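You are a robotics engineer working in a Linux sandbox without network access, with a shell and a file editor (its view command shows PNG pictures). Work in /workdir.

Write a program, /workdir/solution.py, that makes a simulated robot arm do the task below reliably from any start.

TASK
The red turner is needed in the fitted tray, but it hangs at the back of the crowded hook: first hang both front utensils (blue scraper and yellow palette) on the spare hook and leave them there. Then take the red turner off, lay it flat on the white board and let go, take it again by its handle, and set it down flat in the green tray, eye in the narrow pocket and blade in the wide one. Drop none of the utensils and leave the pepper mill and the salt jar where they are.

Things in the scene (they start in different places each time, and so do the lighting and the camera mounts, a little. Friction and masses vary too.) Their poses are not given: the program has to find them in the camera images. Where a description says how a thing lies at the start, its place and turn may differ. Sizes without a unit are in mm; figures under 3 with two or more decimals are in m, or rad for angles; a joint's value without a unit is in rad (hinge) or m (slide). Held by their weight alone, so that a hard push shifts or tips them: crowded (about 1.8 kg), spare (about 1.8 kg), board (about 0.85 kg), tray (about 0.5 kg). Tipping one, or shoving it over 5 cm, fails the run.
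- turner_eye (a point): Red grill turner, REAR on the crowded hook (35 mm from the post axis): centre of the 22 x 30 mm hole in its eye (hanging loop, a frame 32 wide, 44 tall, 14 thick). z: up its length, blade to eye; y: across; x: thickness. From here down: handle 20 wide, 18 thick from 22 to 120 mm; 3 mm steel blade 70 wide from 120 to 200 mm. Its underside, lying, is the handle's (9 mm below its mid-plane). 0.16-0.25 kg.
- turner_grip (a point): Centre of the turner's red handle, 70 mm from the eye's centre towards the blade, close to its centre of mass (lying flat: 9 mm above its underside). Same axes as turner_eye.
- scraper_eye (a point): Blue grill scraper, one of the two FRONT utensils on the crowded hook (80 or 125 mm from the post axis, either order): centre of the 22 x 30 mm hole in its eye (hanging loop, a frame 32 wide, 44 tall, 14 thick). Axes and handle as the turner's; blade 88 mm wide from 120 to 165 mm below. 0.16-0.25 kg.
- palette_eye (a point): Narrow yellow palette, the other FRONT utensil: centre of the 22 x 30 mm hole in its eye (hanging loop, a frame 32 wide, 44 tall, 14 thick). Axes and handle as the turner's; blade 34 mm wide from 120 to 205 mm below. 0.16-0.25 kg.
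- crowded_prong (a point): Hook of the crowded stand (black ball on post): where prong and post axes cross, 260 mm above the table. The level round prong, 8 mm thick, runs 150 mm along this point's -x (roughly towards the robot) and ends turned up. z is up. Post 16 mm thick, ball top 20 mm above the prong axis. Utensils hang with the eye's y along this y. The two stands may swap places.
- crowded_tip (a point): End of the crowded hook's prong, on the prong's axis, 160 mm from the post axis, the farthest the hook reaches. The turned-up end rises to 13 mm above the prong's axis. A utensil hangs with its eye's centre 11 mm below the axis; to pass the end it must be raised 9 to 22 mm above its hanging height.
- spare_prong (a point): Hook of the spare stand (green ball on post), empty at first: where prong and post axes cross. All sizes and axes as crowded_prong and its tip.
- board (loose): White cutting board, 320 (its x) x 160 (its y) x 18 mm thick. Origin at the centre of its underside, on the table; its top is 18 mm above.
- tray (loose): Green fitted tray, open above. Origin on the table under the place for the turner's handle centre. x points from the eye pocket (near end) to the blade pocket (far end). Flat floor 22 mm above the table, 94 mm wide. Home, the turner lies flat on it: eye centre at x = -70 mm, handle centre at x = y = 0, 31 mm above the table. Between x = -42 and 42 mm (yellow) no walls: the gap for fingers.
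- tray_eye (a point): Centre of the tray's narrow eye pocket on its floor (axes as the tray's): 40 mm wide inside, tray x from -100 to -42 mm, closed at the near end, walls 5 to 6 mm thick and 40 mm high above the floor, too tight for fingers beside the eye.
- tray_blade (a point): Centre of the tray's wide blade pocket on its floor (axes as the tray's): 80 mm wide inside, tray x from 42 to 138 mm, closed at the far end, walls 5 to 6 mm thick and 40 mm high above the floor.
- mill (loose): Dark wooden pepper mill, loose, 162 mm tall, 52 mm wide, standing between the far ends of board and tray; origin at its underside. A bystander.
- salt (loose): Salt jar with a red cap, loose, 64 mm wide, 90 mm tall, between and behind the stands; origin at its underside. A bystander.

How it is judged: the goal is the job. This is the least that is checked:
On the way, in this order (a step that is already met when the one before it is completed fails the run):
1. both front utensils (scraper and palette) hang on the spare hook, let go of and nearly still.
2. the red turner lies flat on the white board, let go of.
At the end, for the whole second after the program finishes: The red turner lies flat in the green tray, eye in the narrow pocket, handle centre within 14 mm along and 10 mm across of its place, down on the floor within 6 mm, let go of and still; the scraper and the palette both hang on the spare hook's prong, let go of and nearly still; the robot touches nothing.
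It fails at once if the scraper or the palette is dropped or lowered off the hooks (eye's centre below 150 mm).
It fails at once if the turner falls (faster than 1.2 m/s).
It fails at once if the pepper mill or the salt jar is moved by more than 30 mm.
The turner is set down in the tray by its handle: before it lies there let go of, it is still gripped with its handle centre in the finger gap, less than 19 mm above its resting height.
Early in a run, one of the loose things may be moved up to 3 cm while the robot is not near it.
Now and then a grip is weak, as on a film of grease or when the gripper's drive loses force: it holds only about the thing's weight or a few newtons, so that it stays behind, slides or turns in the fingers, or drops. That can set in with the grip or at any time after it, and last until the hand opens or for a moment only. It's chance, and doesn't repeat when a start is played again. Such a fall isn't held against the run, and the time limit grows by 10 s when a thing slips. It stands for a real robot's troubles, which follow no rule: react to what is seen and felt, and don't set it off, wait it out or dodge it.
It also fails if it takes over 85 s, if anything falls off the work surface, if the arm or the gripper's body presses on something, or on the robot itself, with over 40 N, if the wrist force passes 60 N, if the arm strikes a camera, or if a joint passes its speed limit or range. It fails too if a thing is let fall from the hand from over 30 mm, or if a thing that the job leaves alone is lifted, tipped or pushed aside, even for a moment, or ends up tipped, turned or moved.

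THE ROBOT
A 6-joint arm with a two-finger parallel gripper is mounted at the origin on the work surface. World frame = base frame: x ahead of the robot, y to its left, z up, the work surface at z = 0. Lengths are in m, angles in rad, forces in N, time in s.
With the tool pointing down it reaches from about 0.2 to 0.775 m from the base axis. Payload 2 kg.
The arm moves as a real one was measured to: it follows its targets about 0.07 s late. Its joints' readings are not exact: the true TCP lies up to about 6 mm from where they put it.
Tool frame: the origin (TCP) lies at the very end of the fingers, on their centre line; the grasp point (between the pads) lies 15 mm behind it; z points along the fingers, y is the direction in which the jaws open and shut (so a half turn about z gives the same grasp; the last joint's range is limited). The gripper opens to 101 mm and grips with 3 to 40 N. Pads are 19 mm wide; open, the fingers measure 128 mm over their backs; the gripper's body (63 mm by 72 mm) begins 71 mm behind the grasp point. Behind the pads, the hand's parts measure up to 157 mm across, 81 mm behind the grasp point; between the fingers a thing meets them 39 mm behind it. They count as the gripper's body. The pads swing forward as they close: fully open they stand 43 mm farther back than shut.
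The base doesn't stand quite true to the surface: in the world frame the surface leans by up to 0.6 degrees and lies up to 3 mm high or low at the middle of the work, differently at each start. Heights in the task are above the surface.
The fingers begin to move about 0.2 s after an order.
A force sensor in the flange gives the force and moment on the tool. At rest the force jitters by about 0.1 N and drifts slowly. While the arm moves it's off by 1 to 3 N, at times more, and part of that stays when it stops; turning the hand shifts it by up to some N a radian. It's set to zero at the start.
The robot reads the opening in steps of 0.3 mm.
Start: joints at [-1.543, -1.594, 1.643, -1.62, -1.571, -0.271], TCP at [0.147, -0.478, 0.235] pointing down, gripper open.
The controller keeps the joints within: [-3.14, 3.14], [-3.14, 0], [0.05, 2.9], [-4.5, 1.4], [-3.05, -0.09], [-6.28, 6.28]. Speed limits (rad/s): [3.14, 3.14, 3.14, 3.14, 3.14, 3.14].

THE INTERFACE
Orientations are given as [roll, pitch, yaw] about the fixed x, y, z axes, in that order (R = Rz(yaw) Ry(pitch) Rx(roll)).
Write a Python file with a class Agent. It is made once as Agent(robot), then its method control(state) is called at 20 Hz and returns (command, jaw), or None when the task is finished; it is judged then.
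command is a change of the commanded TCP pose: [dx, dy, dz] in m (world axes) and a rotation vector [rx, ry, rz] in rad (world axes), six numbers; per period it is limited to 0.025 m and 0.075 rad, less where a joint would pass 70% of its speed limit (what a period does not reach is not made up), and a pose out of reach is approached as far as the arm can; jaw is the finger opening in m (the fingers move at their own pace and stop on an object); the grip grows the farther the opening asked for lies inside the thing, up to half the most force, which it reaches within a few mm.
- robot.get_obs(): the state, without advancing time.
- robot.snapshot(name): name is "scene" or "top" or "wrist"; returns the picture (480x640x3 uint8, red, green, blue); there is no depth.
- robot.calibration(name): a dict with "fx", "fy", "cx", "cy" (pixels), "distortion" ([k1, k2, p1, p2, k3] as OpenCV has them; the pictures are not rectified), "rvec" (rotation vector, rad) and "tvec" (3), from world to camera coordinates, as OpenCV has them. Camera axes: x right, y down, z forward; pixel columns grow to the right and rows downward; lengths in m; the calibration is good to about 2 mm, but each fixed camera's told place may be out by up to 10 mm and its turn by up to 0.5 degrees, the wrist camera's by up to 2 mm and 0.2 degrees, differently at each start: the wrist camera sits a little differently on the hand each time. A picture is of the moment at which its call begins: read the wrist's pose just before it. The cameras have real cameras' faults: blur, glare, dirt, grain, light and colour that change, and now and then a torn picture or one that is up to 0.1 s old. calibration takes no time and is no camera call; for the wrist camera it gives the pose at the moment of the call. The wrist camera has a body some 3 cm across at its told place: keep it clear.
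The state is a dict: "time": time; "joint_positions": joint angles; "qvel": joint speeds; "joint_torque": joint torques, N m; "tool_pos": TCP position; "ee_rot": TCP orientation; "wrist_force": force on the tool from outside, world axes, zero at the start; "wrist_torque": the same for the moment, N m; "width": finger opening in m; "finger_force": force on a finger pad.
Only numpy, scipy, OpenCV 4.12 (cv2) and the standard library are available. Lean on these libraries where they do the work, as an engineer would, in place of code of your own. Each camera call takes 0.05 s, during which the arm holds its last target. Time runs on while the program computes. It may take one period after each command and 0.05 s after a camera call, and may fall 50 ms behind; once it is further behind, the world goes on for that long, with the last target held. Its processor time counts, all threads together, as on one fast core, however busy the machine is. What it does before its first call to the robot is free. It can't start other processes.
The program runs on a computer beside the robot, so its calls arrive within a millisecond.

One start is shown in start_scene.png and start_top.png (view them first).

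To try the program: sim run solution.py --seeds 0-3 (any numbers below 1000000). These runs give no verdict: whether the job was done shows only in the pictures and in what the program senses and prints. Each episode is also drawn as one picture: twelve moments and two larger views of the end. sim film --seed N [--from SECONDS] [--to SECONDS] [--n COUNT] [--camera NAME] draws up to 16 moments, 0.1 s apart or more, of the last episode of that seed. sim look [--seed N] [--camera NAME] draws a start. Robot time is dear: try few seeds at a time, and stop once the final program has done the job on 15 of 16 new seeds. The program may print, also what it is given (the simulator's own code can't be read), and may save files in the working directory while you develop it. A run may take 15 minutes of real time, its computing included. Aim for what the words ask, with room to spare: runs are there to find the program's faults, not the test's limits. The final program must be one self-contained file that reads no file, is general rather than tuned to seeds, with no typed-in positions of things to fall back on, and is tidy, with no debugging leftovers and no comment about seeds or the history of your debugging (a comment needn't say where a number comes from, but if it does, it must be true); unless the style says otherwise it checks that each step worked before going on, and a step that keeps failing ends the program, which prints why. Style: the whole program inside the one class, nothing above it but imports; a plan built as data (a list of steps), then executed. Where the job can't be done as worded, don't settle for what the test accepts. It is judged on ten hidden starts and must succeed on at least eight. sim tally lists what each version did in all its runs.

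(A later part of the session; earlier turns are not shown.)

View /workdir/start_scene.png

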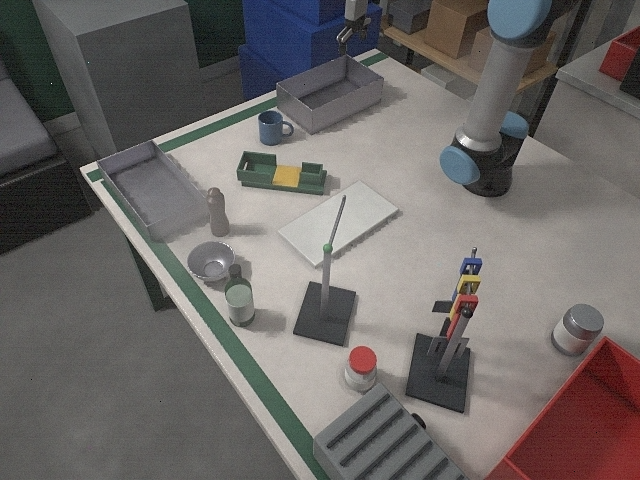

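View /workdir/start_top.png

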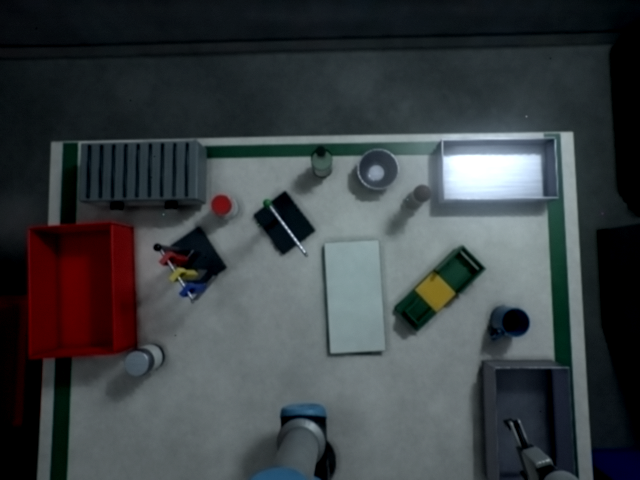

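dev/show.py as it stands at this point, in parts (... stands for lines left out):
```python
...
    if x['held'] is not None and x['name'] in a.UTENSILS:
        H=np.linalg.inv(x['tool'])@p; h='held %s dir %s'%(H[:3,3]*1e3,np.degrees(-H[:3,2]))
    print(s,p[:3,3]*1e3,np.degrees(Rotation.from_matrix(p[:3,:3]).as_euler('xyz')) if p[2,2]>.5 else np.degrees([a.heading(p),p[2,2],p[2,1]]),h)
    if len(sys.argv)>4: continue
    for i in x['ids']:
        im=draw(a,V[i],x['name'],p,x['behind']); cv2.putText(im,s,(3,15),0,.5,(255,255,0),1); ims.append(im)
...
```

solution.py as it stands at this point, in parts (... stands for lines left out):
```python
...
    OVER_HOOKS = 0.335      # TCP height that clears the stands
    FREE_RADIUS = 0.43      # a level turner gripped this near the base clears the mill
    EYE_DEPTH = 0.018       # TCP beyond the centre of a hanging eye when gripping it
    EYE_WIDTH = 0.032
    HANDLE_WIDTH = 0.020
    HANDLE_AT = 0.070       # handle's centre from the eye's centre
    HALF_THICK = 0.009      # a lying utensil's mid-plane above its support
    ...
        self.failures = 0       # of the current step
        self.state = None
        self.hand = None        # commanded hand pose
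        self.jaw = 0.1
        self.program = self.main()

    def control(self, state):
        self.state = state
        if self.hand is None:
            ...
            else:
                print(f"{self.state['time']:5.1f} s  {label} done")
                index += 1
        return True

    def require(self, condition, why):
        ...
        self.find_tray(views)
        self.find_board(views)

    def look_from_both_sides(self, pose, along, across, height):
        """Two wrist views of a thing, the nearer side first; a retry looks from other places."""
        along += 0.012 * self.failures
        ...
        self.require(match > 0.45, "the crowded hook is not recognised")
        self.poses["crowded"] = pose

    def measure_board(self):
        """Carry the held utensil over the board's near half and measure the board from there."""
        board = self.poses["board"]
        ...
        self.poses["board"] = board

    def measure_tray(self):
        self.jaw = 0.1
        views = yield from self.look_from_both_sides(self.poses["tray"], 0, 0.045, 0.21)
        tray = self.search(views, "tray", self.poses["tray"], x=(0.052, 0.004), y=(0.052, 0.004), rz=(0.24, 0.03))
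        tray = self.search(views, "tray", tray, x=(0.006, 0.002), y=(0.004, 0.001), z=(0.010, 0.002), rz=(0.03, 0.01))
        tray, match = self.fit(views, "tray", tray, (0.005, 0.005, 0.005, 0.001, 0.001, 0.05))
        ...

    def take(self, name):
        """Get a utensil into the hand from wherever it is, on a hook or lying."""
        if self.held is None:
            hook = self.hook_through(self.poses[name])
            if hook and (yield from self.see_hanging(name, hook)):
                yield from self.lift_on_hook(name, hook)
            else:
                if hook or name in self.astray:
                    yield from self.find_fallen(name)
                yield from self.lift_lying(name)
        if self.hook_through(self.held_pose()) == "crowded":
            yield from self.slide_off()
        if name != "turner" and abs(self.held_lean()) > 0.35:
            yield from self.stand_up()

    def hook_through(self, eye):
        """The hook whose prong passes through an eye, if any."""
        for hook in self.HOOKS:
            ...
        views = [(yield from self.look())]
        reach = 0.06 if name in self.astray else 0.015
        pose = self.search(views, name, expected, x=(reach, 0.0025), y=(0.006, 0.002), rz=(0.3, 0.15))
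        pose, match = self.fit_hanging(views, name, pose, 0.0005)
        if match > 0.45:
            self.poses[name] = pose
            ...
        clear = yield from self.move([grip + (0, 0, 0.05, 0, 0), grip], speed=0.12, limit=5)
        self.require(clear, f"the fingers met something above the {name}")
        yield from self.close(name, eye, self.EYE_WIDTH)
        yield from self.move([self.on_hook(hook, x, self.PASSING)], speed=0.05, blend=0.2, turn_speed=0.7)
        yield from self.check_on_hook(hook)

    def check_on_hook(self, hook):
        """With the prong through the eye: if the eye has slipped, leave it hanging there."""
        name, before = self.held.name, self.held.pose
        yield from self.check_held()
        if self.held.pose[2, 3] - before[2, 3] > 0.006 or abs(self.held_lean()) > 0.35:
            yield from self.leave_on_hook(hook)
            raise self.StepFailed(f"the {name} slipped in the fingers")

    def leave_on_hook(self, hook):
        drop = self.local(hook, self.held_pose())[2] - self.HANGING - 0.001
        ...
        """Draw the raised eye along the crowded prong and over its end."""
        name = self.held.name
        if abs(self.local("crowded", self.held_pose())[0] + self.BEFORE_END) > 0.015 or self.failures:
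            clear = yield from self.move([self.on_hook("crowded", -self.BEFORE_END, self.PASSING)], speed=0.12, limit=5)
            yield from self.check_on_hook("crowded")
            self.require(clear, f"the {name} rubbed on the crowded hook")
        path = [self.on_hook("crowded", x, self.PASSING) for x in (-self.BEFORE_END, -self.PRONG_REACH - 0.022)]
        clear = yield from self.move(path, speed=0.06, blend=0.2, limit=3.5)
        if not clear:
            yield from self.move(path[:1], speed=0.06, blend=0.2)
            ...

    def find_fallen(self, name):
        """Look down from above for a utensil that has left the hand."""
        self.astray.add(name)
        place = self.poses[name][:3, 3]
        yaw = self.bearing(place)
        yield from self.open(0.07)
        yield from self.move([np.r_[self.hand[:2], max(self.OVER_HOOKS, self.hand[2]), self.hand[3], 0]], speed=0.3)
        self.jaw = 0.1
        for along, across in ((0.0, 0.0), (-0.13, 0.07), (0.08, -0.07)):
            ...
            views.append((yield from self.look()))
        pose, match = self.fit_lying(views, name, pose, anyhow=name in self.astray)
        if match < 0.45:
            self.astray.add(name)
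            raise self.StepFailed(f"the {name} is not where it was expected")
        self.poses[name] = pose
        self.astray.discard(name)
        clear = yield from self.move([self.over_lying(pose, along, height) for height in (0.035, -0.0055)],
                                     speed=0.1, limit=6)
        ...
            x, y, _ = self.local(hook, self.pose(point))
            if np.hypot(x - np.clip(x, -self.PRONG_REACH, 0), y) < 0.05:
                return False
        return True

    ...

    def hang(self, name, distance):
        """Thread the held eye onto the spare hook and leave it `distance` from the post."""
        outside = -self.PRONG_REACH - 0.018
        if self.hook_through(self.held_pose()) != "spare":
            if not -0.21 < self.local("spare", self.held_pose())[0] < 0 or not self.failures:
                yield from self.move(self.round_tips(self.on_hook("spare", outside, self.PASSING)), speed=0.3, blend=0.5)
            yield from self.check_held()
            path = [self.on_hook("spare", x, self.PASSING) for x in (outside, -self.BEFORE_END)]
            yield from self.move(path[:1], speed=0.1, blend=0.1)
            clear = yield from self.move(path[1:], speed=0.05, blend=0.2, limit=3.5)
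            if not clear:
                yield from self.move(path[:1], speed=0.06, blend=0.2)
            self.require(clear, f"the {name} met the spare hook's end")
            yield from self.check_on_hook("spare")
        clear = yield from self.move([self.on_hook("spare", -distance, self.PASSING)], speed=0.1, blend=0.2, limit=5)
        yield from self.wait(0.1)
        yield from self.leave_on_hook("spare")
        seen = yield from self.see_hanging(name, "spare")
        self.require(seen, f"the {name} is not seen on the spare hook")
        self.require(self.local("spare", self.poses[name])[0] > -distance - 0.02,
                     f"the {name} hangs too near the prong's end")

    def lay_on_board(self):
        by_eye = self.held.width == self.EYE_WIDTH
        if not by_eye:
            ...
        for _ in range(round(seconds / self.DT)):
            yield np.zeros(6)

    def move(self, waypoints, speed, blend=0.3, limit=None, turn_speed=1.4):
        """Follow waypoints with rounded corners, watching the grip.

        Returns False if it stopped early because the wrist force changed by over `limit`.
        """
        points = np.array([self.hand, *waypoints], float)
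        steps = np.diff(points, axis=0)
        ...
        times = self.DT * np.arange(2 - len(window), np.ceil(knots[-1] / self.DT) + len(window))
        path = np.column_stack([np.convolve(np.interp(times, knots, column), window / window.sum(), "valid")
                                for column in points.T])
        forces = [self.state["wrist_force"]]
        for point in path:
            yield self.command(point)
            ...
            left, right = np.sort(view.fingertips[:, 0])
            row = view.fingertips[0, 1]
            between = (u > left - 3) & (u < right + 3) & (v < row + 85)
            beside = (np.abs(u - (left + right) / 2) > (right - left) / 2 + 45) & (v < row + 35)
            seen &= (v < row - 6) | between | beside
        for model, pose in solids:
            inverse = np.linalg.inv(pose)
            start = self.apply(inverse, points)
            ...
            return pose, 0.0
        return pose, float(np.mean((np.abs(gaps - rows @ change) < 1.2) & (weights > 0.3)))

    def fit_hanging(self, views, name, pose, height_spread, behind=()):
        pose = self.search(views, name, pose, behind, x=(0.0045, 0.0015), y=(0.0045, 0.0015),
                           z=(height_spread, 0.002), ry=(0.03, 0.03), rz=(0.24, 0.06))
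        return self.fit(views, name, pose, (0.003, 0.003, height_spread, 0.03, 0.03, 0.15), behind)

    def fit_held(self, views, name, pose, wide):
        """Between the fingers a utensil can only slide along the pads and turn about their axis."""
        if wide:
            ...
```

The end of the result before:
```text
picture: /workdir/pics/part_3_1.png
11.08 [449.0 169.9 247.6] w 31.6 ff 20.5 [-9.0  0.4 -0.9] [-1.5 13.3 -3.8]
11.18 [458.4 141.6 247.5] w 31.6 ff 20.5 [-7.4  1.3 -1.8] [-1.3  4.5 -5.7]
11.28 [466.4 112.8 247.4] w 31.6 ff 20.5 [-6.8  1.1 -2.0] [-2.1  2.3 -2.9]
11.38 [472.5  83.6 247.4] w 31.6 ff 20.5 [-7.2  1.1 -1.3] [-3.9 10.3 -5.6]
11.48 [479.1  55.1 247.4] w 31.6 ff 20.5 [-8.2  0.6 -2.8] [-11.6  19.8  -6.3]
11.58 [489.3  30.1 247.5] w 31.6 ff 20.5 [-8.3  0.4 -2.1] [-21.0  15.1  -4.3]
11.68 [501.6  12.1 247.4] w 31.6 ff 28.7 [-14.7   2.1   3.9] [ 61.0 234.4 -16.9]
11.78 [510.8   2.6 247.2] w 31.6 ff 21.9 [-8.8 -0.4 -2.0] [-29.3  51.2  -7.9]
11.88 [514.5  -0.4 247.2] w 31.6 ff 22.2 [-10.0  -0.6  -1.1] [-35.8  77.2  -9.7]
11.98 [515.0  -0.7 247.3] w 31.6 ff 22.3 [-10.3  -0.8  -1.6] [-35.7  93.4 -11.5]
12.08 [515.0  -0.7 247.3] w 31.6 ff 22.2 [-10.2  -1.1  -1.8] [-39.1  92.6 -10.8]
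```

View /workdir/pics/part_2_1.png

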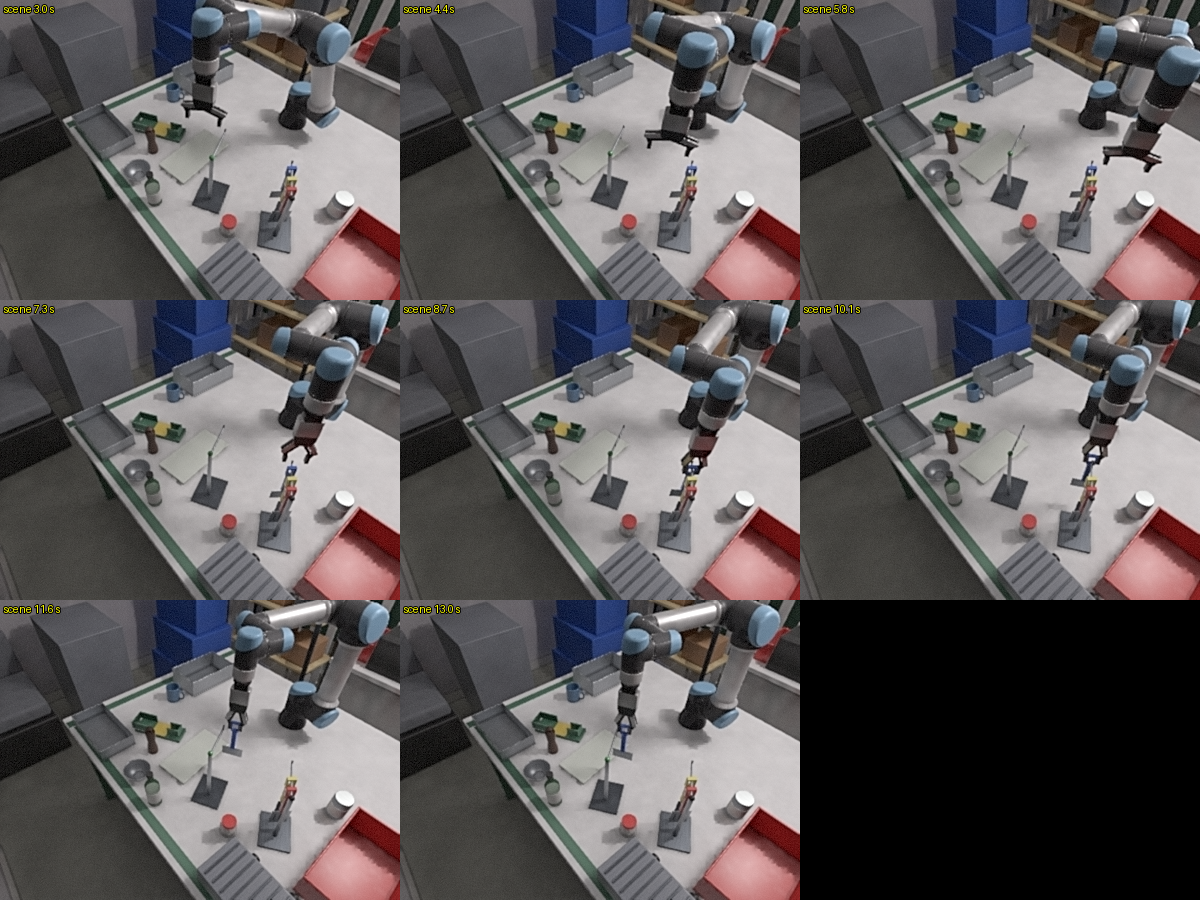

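```bash
cd /workdir; cat > dev/ed.py <<'E'
class Ed:
    def __init__(s,f='/workdir/solution.py'): s.f=f; s.t=open(f).read()
    def rep(s,a,b,n=1):
        assert s.t.count(a)==n,(s.t.count(a),a); s.t=s.t.replace(a,b)
    def span(s,a,b,new):
        assert s.t.count(a)==1,a
        i=s.t.index(a); j=s.t.index(b,i+1); s.t=s.t[:i]+new+s.t[j:]
    def save(s): open(s.f,'w').write(s.t)
E
python3 - <<'E'
import sys; sys.path.insert(0,'dev')
from ed import Ed
e=Ed()
e.span('    def look_from_both_sides','    def measure_board','''    def look_around(self, pose, along, across, height):
        """Wrist views of a thing from its nearer side, its other side and the middle."""
        height += 0.01 * self.failures
        spots = [np.r_[self.at(pose, along, side, 0)[:2], height, self.yaw_of(pose), 0] for side in (-across, across)]
        spots.sort(key=lambda spot: np.linalg.norm(spot[:2] - self.hand[:2]))
        self.jaw = 0.1
        views = []
        for spot in [*spots, np.mean(spots, axis=0)]:
            yield from self.move(self.route(spot, height), speed=0.48)
            views.append((yield from self.look()))
        return views

    def measure_spare(self):
        views = yield from self.look_around(self.poses["spare"], -0.055, 0.06, self.OVER_HOOKS)
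        pose = self.search(views[2:], "spare", self.poses["spare"], x=(0.048, 0.004), y=(0.048, 0.002), rz=(0.3, 0.015))
        self.settle_hook(views, "spare", pose)

    def measure_crowded(self):
        """The coloured eyes lead to the hook; the hook then gives their height."""
        views = yield from self.look_around(self.poses["crowded"], -0.055, 0.06, self.OVER_HOOKS)
        names = self.hanging_on("crowded")
        hook, turner = self.poses["crowded"].copy(), self.poses["turner"]
        for name in names:
            pose = self.search(views[2:], name, self.poses[name], x=(0.048, 0.003), y=(0.048, 0.003), rz=(0.24, 0.24))
            self.poses[name], _ = self.fit_hanging(views[2:], name, pose)
        hook[:2, 3] += (self.poses["turner"] - turner)[:2, 3]
        hook = self.search(views, "crowded", hook, names, x=(0.012, 0.004), y=(0.012, 0.002), z=(0.009, 0.003),
                           rz=(0.3, 0.015))
        self.settle_hook(views, "crowded", hook, names)
        for name in names:
            self.poses[name][2, 3] = self.poses["crowded"][2, 3] + self.HANGING
            self.poses[name], match = self.fit_hanging(views[2:], name, self.poses[name])
            self.require(match > 0.35, f"the {name} is not seen on the crowded hook")

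    def settle_hook(self, views, hook, pose, behind=()):
        """Fit a hook to all views, which agree only if it stood still while they were taken."""
        self.poses[hook] = pose
        pose = self.search(views, hook, pose, behind, x=(0.008, 0.002), y=(0.004, 0.001), z=(0.009, 0.0015),
                           rz=(0.03, 0.0075))
        pose, _ = self.fit(views, hook, pose, (0.005, 0.005, 0.005, 0, 0.001, 0.05), behind)
        for view in views:
            alone, match = self.fit_hook(view, hook, pose, behind)
            self.require(match > 0.45, f"the {hook} hook is not recognised")
            x, y, _ = self.at(np.linalg.inv(pose) @ alone, -self.PRONG_REACH, 0, 0)
            self.require(abs(x + self.PRONG_REACH) < 0.003 and abs(y) < 0.0012, f"the views of the {hook} hook differ")
        self.poses[hook] = pose

    def hanging_on(self, hook):
        return [name for name in self.UTENSILS
                if self.hook_through(self.poses[name]) == hook and not (self.held and self.held.name == name)]

    def recheck_spare(self):
        """Look at the spare hook past the held utensil, as the stand may have been moved."""
        gap = self.local("spare", self.poses["crowded"] @ self.pose((-0.13, 0, 0)))[1]
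        spare, names = self.poses["spare"], self.hanging_on("spare")
        side = np.sign(gap) * min(0.12, abs(gap) / 2 + 0.01)
        front, beside = (np.r_[self.at(spare, x, side, 0)[:2], self.OVER_HOOKS, self.yaw_of(spare), self.hand[4]]
                         for x in (-0.21, -0.125 + 0.01 * self.failures))
        yield from self.move([*self.draw_in(self.hand, 0, np.hypot(*front[:2])), front, beside], speed=0.3, blend=0.4)
        views = yield from self.check_held()
        pose = self.search(views, "spare", spare, names, x=(0.036, 0.004), y=(0.036, 0.002), rz=(0.27, 0.01))
        pose, match = self.fit_hook(views[0], "spare", pose, names)
        self.require(match > 0.5, "the spare hook is not recognised")
        for name in names:
            self.poses[name] = pose @ np.linalg.inv(spare) @ self.poses[name]
        self.poses["spare"] = pose

''')
e.rep('''        self.jaw = 0.1
        views = yield from self.look_from_both_sides(self.poses["tray"], 0, 0.045, 0.21)
        tray = self.search(views, "tray", self.poses["tray"], x=(0.052, 0.004), y=(0.052, 0.004), rz=(0.24, 0.03))
''','''        views = yield from self.look_around(self.poses["tray"], 0, 0.05, 0.21)
        tray = self.search(views, "tray", self.poses["tray"], x=(0.052, 0.004), y=(0.052, 0.004), rz=(0.3, 0.03))
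''')
e.rep('''        if self.held is None:
            hook = self.hook_through(self.poses[name])
            if hook and (yield from self.see_hanging(name, hook)):
                yield from self.lift_on_hook(name, hook)
''','''        if self.held is None:
            expected = self.poses[name]
            hook = self.hook_through(expected)
            undisturbed = hook == "crowded" and name not in self.astray
            seen = hook and (yield from self.see_hanging(name, hook))
            if undisturbed and (not seen or np.linalg.norm((self.poses[name] - expected)[:2, 3]) > 0.003):
                print(f"the {name} is not where it hung: measuring the crowded hook again")
                self.poses[name] = expected
                yield from self.measure_crowded()
                seen = yield from self.see_hanging(name, hook)
                self.require(seen, f"the {name} is not seen on the crowded hook")
            if seen:
                yield from self.lift_on_hook(name, hook)
''')
e.rep('self.fit_hanging(views, name, pose, 0.0005)','self.fit_hanging(views, name, pose)')
e.rep('''        name, before = self.held.name, self.held.pose
        yield from self.check_held()
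''','''        name, before = self.held.name, self.held.pose
        views = yield from self.check_held()
''')
e.rep('''            yield from self.leave_on_hook(hook)
            raise self.StepFailed(f"the {name} slipped in the fingers")
''','''            self.astray.add(name)
            yield from self.leave_on_hook(hook)
            raise self.StepFailed(f"the {name} slipped in the fingers")
        return views
''')
e.rep('''self.PASSING)], speed=0.12, limit=5)
            yield from self.check_on_hook("crowded")''','''self.PASSING)],
                                         speed=0.1, limit=5, sideways=2)
            yield from self.check_on_hook("crowded")''')
e.rep('''        clear = yield from self.move(path, speed=0.06, blend=0.2, limit=3.5)''','''        clear = yield from self.move(path, speed=0.06, blend=0.2, limit=4, sideways=1.5)''')
e.span('        outside = -self.PRONG_REACH','        seen = yield from self.see_hanging(name, "spare")','''        outside = -self.PRONG_REACH - 0.018
        if self.hook_through(self.held_pose()) != "spare":
            yield from self.recheck_spare()
            path = [self.on_hook("spare", x, self.PASSING) for x in (outside - 0.025, outside)]
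            back = self.hand - np.r_[0.08 * self.poses["spare"][:3, 0], 0, 0]
            yield from self.move([back, *path], speed=0.25, blend=0.4)
            yield from self.check_held()
            yield from self.move([self.on_hook("spare", outside, self.PASSING)], speed=0.1, blend=0.1)
            clear = yield from self.move([self.on_hook("spare", -self.BEFORE_END + 0.008, self.PASSING)],
                                         speed=0.05, blend=0.2, limit=4, sideways=1.2)
            if not clear:
                yield from self.back_off()
                raise self.StepFailed(f"the {name} met the spare hook's end")
        yield from self.move([self.on_hook("spare", -distance, self.PASSING)], speed=0.1, limit=5, sideways=2)
        views = yield from self.check_on_hook("spare")
        _, match = self.fit(views, "spare", self.poses["spare"], (0.001, 0.001, 0, 0, 0, 0.003), [name])
        if match < 0.4:
            yield from self.back_off()
            raise self.StepFailed(f"the spare prong is not seen through the {name}'s eye")
        yield from self.leave_on_hook("spare")
''')
e.rep('''    def lay_on_board(self):''','''    def back_off(self):
        """Draw the held eye back off the spare prong."""
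        yield from self.move([self.on_hook("spare", -self.PRONG_REACH - 0.04, self.PASSING)], speed=0.06, sideways=2)

    def lay_on_board(self):''')
e.rep('limit=None, turn_speed=1.4):','limit=np.inf, sideways=np.inf, turn_speed=1.4):')
e.rep('''        Returns False if it stopped early because the wrist force changed by over `limit`.
''','''        Returns False if it stopped early because the wrist force changed by over `limit`, or
        the force across the fingertips, which the wrist's moment shows more finely, by over
        `sideways`.
''')
e.span('        forces = [self.state','        return True','''        loads = [np.r_[self.state["wrist_force"], self.state["wrist_torque"]]]
        for point in path:
            yield self.command(point)
            if self.held and self.state["width"] < self.held.width - 0.006:
                yield from self.lose()
            loads.append(np.r_[self.state["wrist_force"], self.state["wrist_torque"]])
            change = loads[-1] - loads[0]
            if np.linalg.norm(change[:3]) > limit or np.linalg.norm(change[3:5]) > sideways * self.WRIST_TO_GRIP:
                yield self.command(np.r_[self.state["tool_pos"], self.hand[3:]])
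                return False
''')
e.rep('''        loads = [np.r_[self.state["wrist_force"], self.state["wrist_torque"]]]
''','''        force, moment = self.state["wrist_force"], self.state["wrist_torque"]
''')
e.rep('''            loads.append(np.r_[self.state["wrist_force"], self.state["wrist_torque"]])
            change = loads[-1] - loads[0]
            if np.linalg.norm(change[:3]) > limit or np.linalg.norm(change[3:5]) > sideways * self.WRIST_TO_GRIP:
''','''            if (np.linalg.norm(self.state["wrist_force"] - force) > limit
                    or np.linalg.norm(self.state["wrist_torque"] - moment) > sideways * self.WRIST_TO_GRIP):
''')
e.rep('''    EYE_WIDTH = 0.032
''','''    WRIST_TO_GRIP = 0.22    # lever from the force sensor to the pads
    EYE_WIDTH = 0.032
''')
e.span('            beside = (np.abs','        for model, pose in solids','''            outside = np.maximum(left - u, u - right)
            beside = ((outside > 45) & (v < row + 35)) | ((outside > 95) & (v < 390))
            seen &= (v < row - 6) | between | beside
''')
e.span('    def fit_hanging','    def fit_held','''    def fit_hook(self, view, hook, pose, behind):
        """Fit a hook of known height to one view."""
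        pose = self.search([view], hook, pose, behind, x=(0.006, 0.001), y=(0.003, 0.001), rz=(0.02, 0.005))
        return self.fit([view], hook, pose, (0.003, 0.003, 0, 0, 0, 0.02), behind)

    def fit_hanging(self, views, name, pose):
        """Fit a utensil hanging at a known height; it may twist and sway."""
        pose = self.search(views, name, pose, x=(0.006, 0.0015), y=(0.0045, 0.0015), ry=(0.03, 0.015), rz=(0.24, 0.06))
        return self.fit(views, name, pose, (0.003, 0.003, 0.0005, 0.03, 0.03, 0.15))

''')
e.save()
e=Ed('dev/show.py')
e.rep("    if len(sys.argv)>4: continue","    if len(sys.argv)>4 and sys.argv[4] not in x['name']: continue")
e.save()
E
sed -i "s/sys.argv\[4\] not in x\['name'\]/sys.argv[4]!=x['name']/" dev/show.py
sim run dev/dbg.py --seeds 0-1; for k in 63967 63200; do python3 dev/show.py $k 0 99 spare; done
```

View /workdir/d/a.png

```text
seed 0: ran (68.35 s, 1.4 s of it while the program computed)
  peaks (forces smoothed over 0.04 s; joint_speed as a share of its limit): {'wrist_N': 5.07, 'joint_speed': 0.52}
  printed:
    key 63967
      0.1 s  survey done
      4.9 s  measure_spare failed: the views of the spare hook differ
      7.4 s  measure_spare done
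     10.1 s  measure_crowded failed: the turner is not seen on the crowded hook
     12.7 s  measure_crowded done
    the palette is not where it hung: measuring the crowded hook again
     20.9 s  take palette done
     28.4 s  hang palette 0.06 done
     34.4 s  take scraper done
     41.4 s  hang scraper 0.108 done
     47.8 s  take turner done
     54.1 s  lay_on_board done
     57.2 s  measure_tray done
     61.3 s  take turner done
     66.8 s  set_in_tray done
seed 1: ran (77.58 s, 1.57 s of it while the program computed)
  peaks (forces smoothed over 0.04 s; joint_speed as a share of its limit): {'wrist_N': 4.91, 'joint_speed': 0.59}
  printed:
    key 63200
      0.1 s  survey done
      4.5 s  measure_spare failed: the views of the spare hook differ
      7.0 s  measure_spare done
      9.9 s  measure_crowded failed: the palette is not seen on the crowded hook
     12.6 s  measure_crowded done
    the scraper is not where it hung: measuring the crowded hook again
     20.9 s  take scraper done
     28.8 s  hang scraper 0.06 done
     34.8 s  take palette done
     42.1 s  hang palette 0.108 done
    the turner is not where it hung: measuring the crowded hook again
     50.1 s  take turner failed: the turner slipped in the fingers
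     55.6 s  take turner done
     62.6 s  lay_on_board done
     65.9 s  measure_tray done
     70.2 s  take turner done
     76.0 s  set_in_tray done
seed 0 drawn, picture: /workdir/pics/film_23_0.png
seed 1 drawn, picture: /workdir/pics/film_23_1.png
2 run
  4.9 spare    m=0.61 [565.  324.8 260.5] [-0.   0.  35.6] 
  4.9 spare    m=0.69 [562.1 317.1 260.5] [-0.   0.  35.5] 
  7.4 spare    m=0.69 [563.4 323.6 262.1] [-0.   0.  35.6] 
  7.4 spare    m=0.88 [563.3 323.6 262.1] [-0.   0.  35.5] 
  7.4 spare    m=0.77 [565.3 324.9 262.1] [-0.   0.  35.5] 
  7.4 spare    m=0.74 [564.8 323.6 262.1] [-0.   0.  35.3] 
 10.1 turner   m=0.33 [639.5  78.8 249.5] [-1.   1.8 52.5] 
 10.1 scraper  m=0.71 [583.6  48.5 249.1] [ 0.3  0.2 41.2] 
 10.1 palette  m=0.55 [557.3  49.3 249. ] [-0.4  1.9 38.1] 
 10.1 crowded  m=0.53 [658.6  83.8 260.5] [ 0.   0.  25.7] 
 10.1 crowded  m=0.58 [660.5  85.1 260.5] [ 0.  0. 26.] 
 10.1 crowded  m=0.58 [658.8  83.7 260.5] [ 0.   0.  25.6] 
 10.1 crowded  m=0.57 [659.7  84.3 260.5] [ 0.   0.  25.7] 
 10.1 turner   m=0.33 [639.3  78.5 249.6] [-1.2  1.2 53.8] 
 12.7 turner   m=0.65 [632.9  71.2 248.6] [-0.9  0.5 40.1] 
 12.7 scraper  m=0.75 [583.8  48.4 248.6] [ 0.4  0.3 41.1] 
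 12.7 palette  m=0.39 [555.1  47.9 248.6] [-0.6  2.  42.6] 
 12.7 crowded  m=0.58 [659.4  84.2 259.6] [ 0.   0.  25.8] 
 12.7 crowded  m=0.62 [660.7  84.7 259.6] [ 0.   0.  25.9] 
 12.7 crowded  m=0.66 [658.7  83.6 259.6] [-0.   0.  25.6] 
 12.7 crowded  m=0.55 [659.6  84.4 259.6] [ 0.   0.  25.8] 
 12.7 turner   m=0.71 [632.6  71.2 241.3] [ 0.2  0.4 40.7] 
 12.7 scraper  m=0.75 [583.9  48.4 248.8] [ 0.4  0.3 41. ] 
 12.7 palette  m=0.41 [554.3  47.3 248.7] [-0.9  1.8 38.6] 
 13.8 palette  m=0.76 [545.5  31.1 248.9] [ 0.3  0.1 41.3] 
 16.3 turner   m=0.67 [632.9  71.1 248. ] [ 0.5  0.1 39.7] 
 16.3 scraper  m=0.75 [583.9  48.2 248. ] [ 0.3  0.3 41.2] 
 16.3 palette  m=0.44 [554.3  47.6 248. ] [-0.8  1.9 41. ] 
 16.3 crowded  m=0.52 [659.7  84.2 259. ] [ 0.   0.  25.8] 
 16.3 crowded  m=0.70 [658.6  83.9 259. ] [-0.   0.  25.6] 
 16.3 crowded  m=0.66 [660.7  84.8 259. ] [ 0.   0.  25.9] 
 16.3 crowded  m=0.58 [659.8  84.  259. ] [-0.   0.  25.6] 
 16.3 turner   m=0.64 [632.1  70.7 242.9] [ 0.6 -0.  39.9] 
 16.3 scraper  m=0.73 [584.   48.3 248. ] [ 0.4  0.3 41.1] 
 16.3 palette  m=0.46 [554.4  47.7 248. ] [-0.7  2.  41.1] 
 17.4 palette  m=0.75 [545.6  31.2 248.3] [ 0.3  0.1 41. ] 
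 19.7 palette  m=0.79 [546.6  30.7 262.5] [-0.   0.3 25.9] held [ -0.7   1.1 -16.9] dir [ 0.2 -0.1 57.3]
 22.3 palette  m=0.78 [532.2 155.1 350.5] [ 0.   0.3 35.1] held [ -1.7   1.1 -15.6] dir [ 0.4  0.  57.3]
 22.3 spare    m=0.89 [561.7 323.9 262.1] [-0.   0.  35.4] 
 24.1 palette  m=0.84 [415.8 220.3 267.8] [-0.  -0.1 35.7] held [ -1.    1.1 -17. ] dir [ 0.3 -0.  57.3]
 26.7 palette  m=0.70 [512.8 289.1 265.8] [ 0.   0.2 35.6] held [ -1.1   1.  -16.3] dir [ 0.5  0.  57.3]
 26.7 spare    m=0.56 [561.1 324.1 262.1] [-0.   0.  35.3] 
 28.4 palette  m=0.68 [511.7 287.6 251.1] [-0.3 -0.8 35.1] 
 29.8 scraper  m=0.74 [584.7  48.9 246.5] [ 0.6  0.4 41.2] 
 32.1 scraper  m=0.69 [584.9  49.4 261.4] [ 0.1  0.5 25.8] held [ -0.4   1.2 -15.9] dir [ 0.4  0.1 57.3]
 33.2 scraper  m=0.76 [539.9  26.2 263.4] [ 0.2 -0.  25.8] held [ -0.3   1.1 -15.9] dir [ 0.3  0.2 57.3]
 35.8 scraper  m=0.76 [529.9 155.7 348.7] [ 0.5  0.4 35.6] held [ -1.8   1.3 -13.9] dir [ 0.7  0.5 57.3]
 35.8 spare    m=0.82 [561.4 323.8 262.1] [-0.   0.  35.4] 
 37.5 scraper  m=0.78 [415.5 219.8 268.4] [ 0.3 -0.2 35. ] held [ -0.7   1.1 -15.9] dir [ 0.5  0.3 57.3]
 39.6 scraper  m=0.77 [473.1 261.1 266.3] [ 0.1  0.  35.6] held [ -0.4   1.2 -15.8] dir [ 0.5  0.1 57.3]
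 39.6 spare    m=0.48 [561.6 323.8 262.1] [-0.   0.  35.5] 
 41.4 scraper  m=0.68 [472.5 259.9 251.2] [ 0.5  0.4 35. ] 
 42.7 turner   m=0.73 [631.1  70.2 244.6] [ 0.6  0.5 41.2] 
 45.0 turner   m=0.68 [630.5  71.4 260.8] [ 0.2  0.6 25.8] held [  0.    1.2 -15.3] dir [ 0.5  0.2 57.3]
 46.6 turner   m=0.75 [539.2  26.  264.7] [ 0.2 -0.2 25.8] held [  0.8   1.2 -16.6] dir [ 0.3  0.2 57.3]
 49.2 turner   m=0.75 [ 371.6 -165.4  284.2] [0.2 0.6 1.4] held [ -0.6   1.2 -14.4] dir [ 0.5  0.2 57.3]
 49.2 board    m=0.97 [ 483.2 -161.9    0.6] [0.  0.  2.8] 
 54.1 turner   m=0.82 [ 379.  -184.4   24. ] [ 3.  -0.1  0. ] 
 57.2 tray     m=0.69 [ 521.8 -410.3   -2.2] [ -0.    0.6 -48.2] 
 58.9 turner   m=0.80 [ 378.9 -184.2   21.6] [ 3.1 -0.8  0. ] 
 61.3 turner   m=0.82 [ 378.7 -183.    38.8] [ 3.2 -1.1 -0.1] held [70.   1.2 -6.8] dir [-57.3   0.2  -1.1]
 63.6 turner   m=0.77 [ 474.7 -357.8   88.9] [-48.6   0.6  -0.9] held [70.8  1.1 -8.3] dir [-57.3  -0.2  -1.1]
 63.6 tray     m=0.77 [ 522.2 -410.3   -2.2] [ -0.    0.6 -48.4] 
 66.8 turner   m=0.84 [ 475.3 -358.    28. ] [-48.3  -0.    0. ] 
  4.5 spare    m=0.33 [658.2  70.6 260.7] [ 0.   0.  27.9] 
  4.5 spare    m=0.45 [666.   76.8 260.7] [ 0.   0.  29.4] 
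  7.0 spare    m=0.70 [662.3  69.1 256.7] [-0.   0.2 29.7] 
  7.0 spare    m=0.79 [663.9  70.1 256.7] [ 0.   0.2 29.8] 
  7.0 spare    m=0.74 [662.1  68.8 256.7] [-0.   0.2 29.6] 
  7.0 spare    m=0.68 [663.1  69.5 256.7] [-0.   0.2 29.7] 
  9.9 turner   m=0.38 [568.9 353.7 245.7] [-1.7  0.7 50.9] 
  9.9 scraper  m=0.30 [495.5 296.8 245.7] [ 2.1 -2.1 27.4] 
  9.9 palette  m=0.33 [532.8 333.2 245.7] [ 0.1 -0.  38.5] 
  9.9 crowded  m=0.47 [591.4 369.1 256.7] [-0.   0.1 37.6] 
  9.9 crowded  m=0.57 [590.1 368.9 256.7] [-0.   0.1 37.6] 
  9.9 crowded  m=0.57 [592.2 370.2 256.7] [-0.   0.1 37.8] 
  9.9 crowded  m=0.57 [591.5 369.  256.7] [-0.   0.1 37.6] 
  9.9 turner   m=0.41 [571.2 356.5 245.6] [-2.9 -1.8 55.7] 
  9.9 scraper  m=0.53 [494.3 294.8 245.6] [ 1.6 -4.5 37.9] 
  9.9 palette  m=0.32 [533.7 334.1 245.7] [ 0.1  0.1 39.4] 
 12.6 turner   m=0.45 [561.9 346.4 245.9] [-1.7 -3.2 49.7] 
 12.6 scraper  m=0.52 [493.  292.7 245.9] [-3.  -3.6 50.5] 
 12.6 palette  m=0.61 [528.2 321.3 245.9] [ 0.5 -0.9 52.4] 
 12.6 crowded  m=0.67 [590.7 368.8 256.9] [-0.   0.1 37.6] 
 12.6 crowded  m=0.74 [592.1 370.2 256.9] [-0.   0.1 37.8] 
 12.6 crowded  m=0.67 [590.5 368.3 256.9] [-0.   0.1 37.4] 
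 12.6 crowded  m=0.70 [591.2 369.3 256.9] [-0.   0.1 37.6] 
 12.6 turner   m=0.47 [561.8 346.2 245.6] [-1.9 -3.2 48.3] 
 12.6 scraper  m=0.54 [493.3 292.9 245.8] [-3.1 -3.6 48.7] 
 12.6 palette  m=0.69 [527.8 320.9 246. ] [ 0.5  0.6 52.1] 
 13.7 scraper  m=0.74 [489.5 293.3 246.2] [ 0.2  0.7 53. ] 
 16.2 turner   m=0.39 [567.  360.7 245.5] [-1.4 -0.5 47.2] 
 16.2 scraper  m=0.60 [493.9 293.1 245.5] [-2.6 -5.4 40.3] 
 16.2 palette  m=0.68 [527.8 320.9 245.5] [ 0.5  0.7 51.9] 
 16.2 crowded  m=0.59 [591.2 369.2 256.5] [-0.   0.2 37.6] 
 16.2 crowded  m=0.64 [592.2 370.1 256.5] [-0.   0.2 37.8] 
 16.2 crowded  m=0.63 [590.3 368.7 256.5] [-0.   0.2 37.5] 
 16.2 crowded  m=0.59 [591.2 369.2 256.5] [-0.   0.2 37.6] 
 16.2 turner   m=0.49 [571.1 357.8 245.7] [-2.1  0.7 52. ] 
 16.2 scraper  m=0.60 [494.2 292.9 245.6] [-2.3 -5.4 40.3] 
 16.2 palette  m=0.69 [527.8 321.  245.6] [ 0.5  0.7 51.9] 
 17.3 scraper  m=0.79 [489.6 293.3 245.9] [ 0.2  0.7 53. ] 
 19.6 scraper  m=0.70 [492.3 291.9 259.4] [ 0.4  1.  37.6] held [ -1.2  -0.9 -16. ] dir [ 0.8  0.3 57.3]
 22.6 scraper  m=0.76 [497.  112.3 348.1] [ 0.2  0.6 29.6] held [ -3.1  -0.5 -13.2] dir [ 1.2  0.2 57.3]
 22.6 spare    m=0.88 [664.4  72.  256.7] [ 0.   0.2 29.9] 
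 24.4 scraper  m=0.77 [509.3 -17.2 262.8] [ 0.5  0.  30. ] held [ -2.2  -0.8 -14.4] dir [ 1.   0.5 57.3]
 27.0 scraper  m=0.68 [611.9  42.1 261.7] [ 0.3  0.3 29.8] held [ -1.8  -0.7 -15. ] dir [ 1.1  0.3 57.3]
 27.0 spare    m=0.72 [665.4  71.2 256.7] [ 0.   0.2 29.8] 
 28.8 scraper  m=0.74 [610.5  40.4 245.3] [-0.2  1.2 30. ] 
 30.2 palette  m=0.75 [527.4 321.3 246.2] [ 0.4  0.6 52.1] 
 32.5 palette  m=0.70 [529.3 320.5 259.9] [ 0.3  1.  38. ] held [ -0.9  -0.7 -16.6] dir [ 0.8  0.3 57.3]
 33.6 palette  m=0.77 [485.9 288.1 260.9] [ 0.3  0.1 37.3] held [ -1.1  -0.8 -16.3] dir [ 0.7  0.3 57.3]
 36.5 palette  m=0.74 [497.7 113.7 350.3] [ 0.  -1.8 29.7] held [ -1.4  -0.9 -15.5] dir [-1.2 -0.  57.3]
 36.5 spare    m=0.79 [664.5  71.8 256.7] [ 0.   0.2 29.8] 
 38.3 palette  m=0.82 [509.8 -16.6 258.8] [-0.   0.8 29.7] held [ -1.4  -0.9 -12.7] dir [-0.6 -0.1 57.3]
 40.4 palette  m=0.76 [570.8  18.3 260.9] [-0.1  0.5 29.7] held [ -1.6  -0.8 -12.2] dir [-0.4 -0.1 57.3]
 40.4 spare    m=0.70 [664.6  72.  256.7] [ 0.   0.2 29.8] 
 42.1 palette  m=0.72 [569.7  17.7 246. ] [ 0.4  0.7 30.1] 
 43.7 turner   m=0.72 [560.2 345.2 245.6] [ 0.4  0.7 52.9] 
 46.2 turner   m=0.67 [561.9 346.2 245.7] [-1.4  0.9 52.3] 
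 46.2 crowded  m=0.65 [590.9 369.  256.7] [-0.   0.2 37.6] 
 46.2 crowded  m=0.68 [592.  370.2 256.7] [-0.   0.2 37.8] 
 46.2 crowded  m=0.78 [590.4 368.4 256.7] [-0.   0.2 37.5] 
 46.2 crowded  m=0.63 [591.1 369.3 256.7] [-0.   0.2 37.6] 
 46.2 turner   m=0.71 [561.5 346.4 241.6] [ 0.5  0.9 53.2] 
 47.1 turner   m=0.71 [560.9 345.7 243.5] [ 0.6  0.8 53. ] 
 49.4 turner   m=0.51 [562.5 346.2 250. ] [-0.1  2.1 40.1] held [-1.4 -0.7 -6.4] dir [ 1.9 -0.2 57.3]
 49.4 turner   m=0.67 [561.3 345.  243.6] [-0.1  1.  37.8] held [ 0.3 -0.9 -0. ] dir [ 0.8 -0.1 57.3]
 50.7 turner   m=0.76 [561.3 345.1 243.7] [ 0.6  0.9 37.7] 
 52.9 turner   m=0.70 [562.  346.1 257.4] [ 0.2  1.4 37.7] held [ -1.   -0.5 -14.1] dir [ 1.2  0.2 57.3]
 54.5 turner   m=0.76 [485.6 287.7 261.4] [ 0.4  0.2 37.6] held [ -1.1  -0.8 -14. ] dir [ 1.1  0.4 57.3]
 57.6 turner   m=0.70 [ 446.  -137.   282.1] [0.5 1.3 8.1] held [ -2.2  -0.9 -12.3] dir [ 1.3  0.5 57.3]
 57.6 board    m=0.93 [ 561.3 -135.8   -3.3] [0.  0.  8.9] 
 62.6 turner   m=0.84 [ 461.7 -168.4   19. ] [ 9.1 -1.1  0.4] 
 65.9 tray     m=0.69 [ 588.  -376.9   -3.8] [ -0.1   0.2 -58.7] 
 67.8 turner   m=0.75 [ 461.7 -168.4   18.7] [ 9.1 -1.3  0.6] 
 70.2 turner   m=0.91 [ 461.6 -169.2   37.2] [ 8.8 -1.1  0.8] held [70.  -0.9 -7.6] dir [-57.3  -0.4  -1.1]
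 72.9 turner   m=0.81 [ 551.1 -316.4   86.6] [-58.4   0.4   1.9] held [70.9 -1.1 -9. ] dir [-57.3  -0.   -1. ]
 72.9 tray     m=0.68 [ 588.6 -377.6   -3.8] [ -0.1   0.2 -58.7] 
 76.0 turner   m=0.75 [ 551.8 -317.8   26.4] [-58.5  -0.1  -0.1]
```

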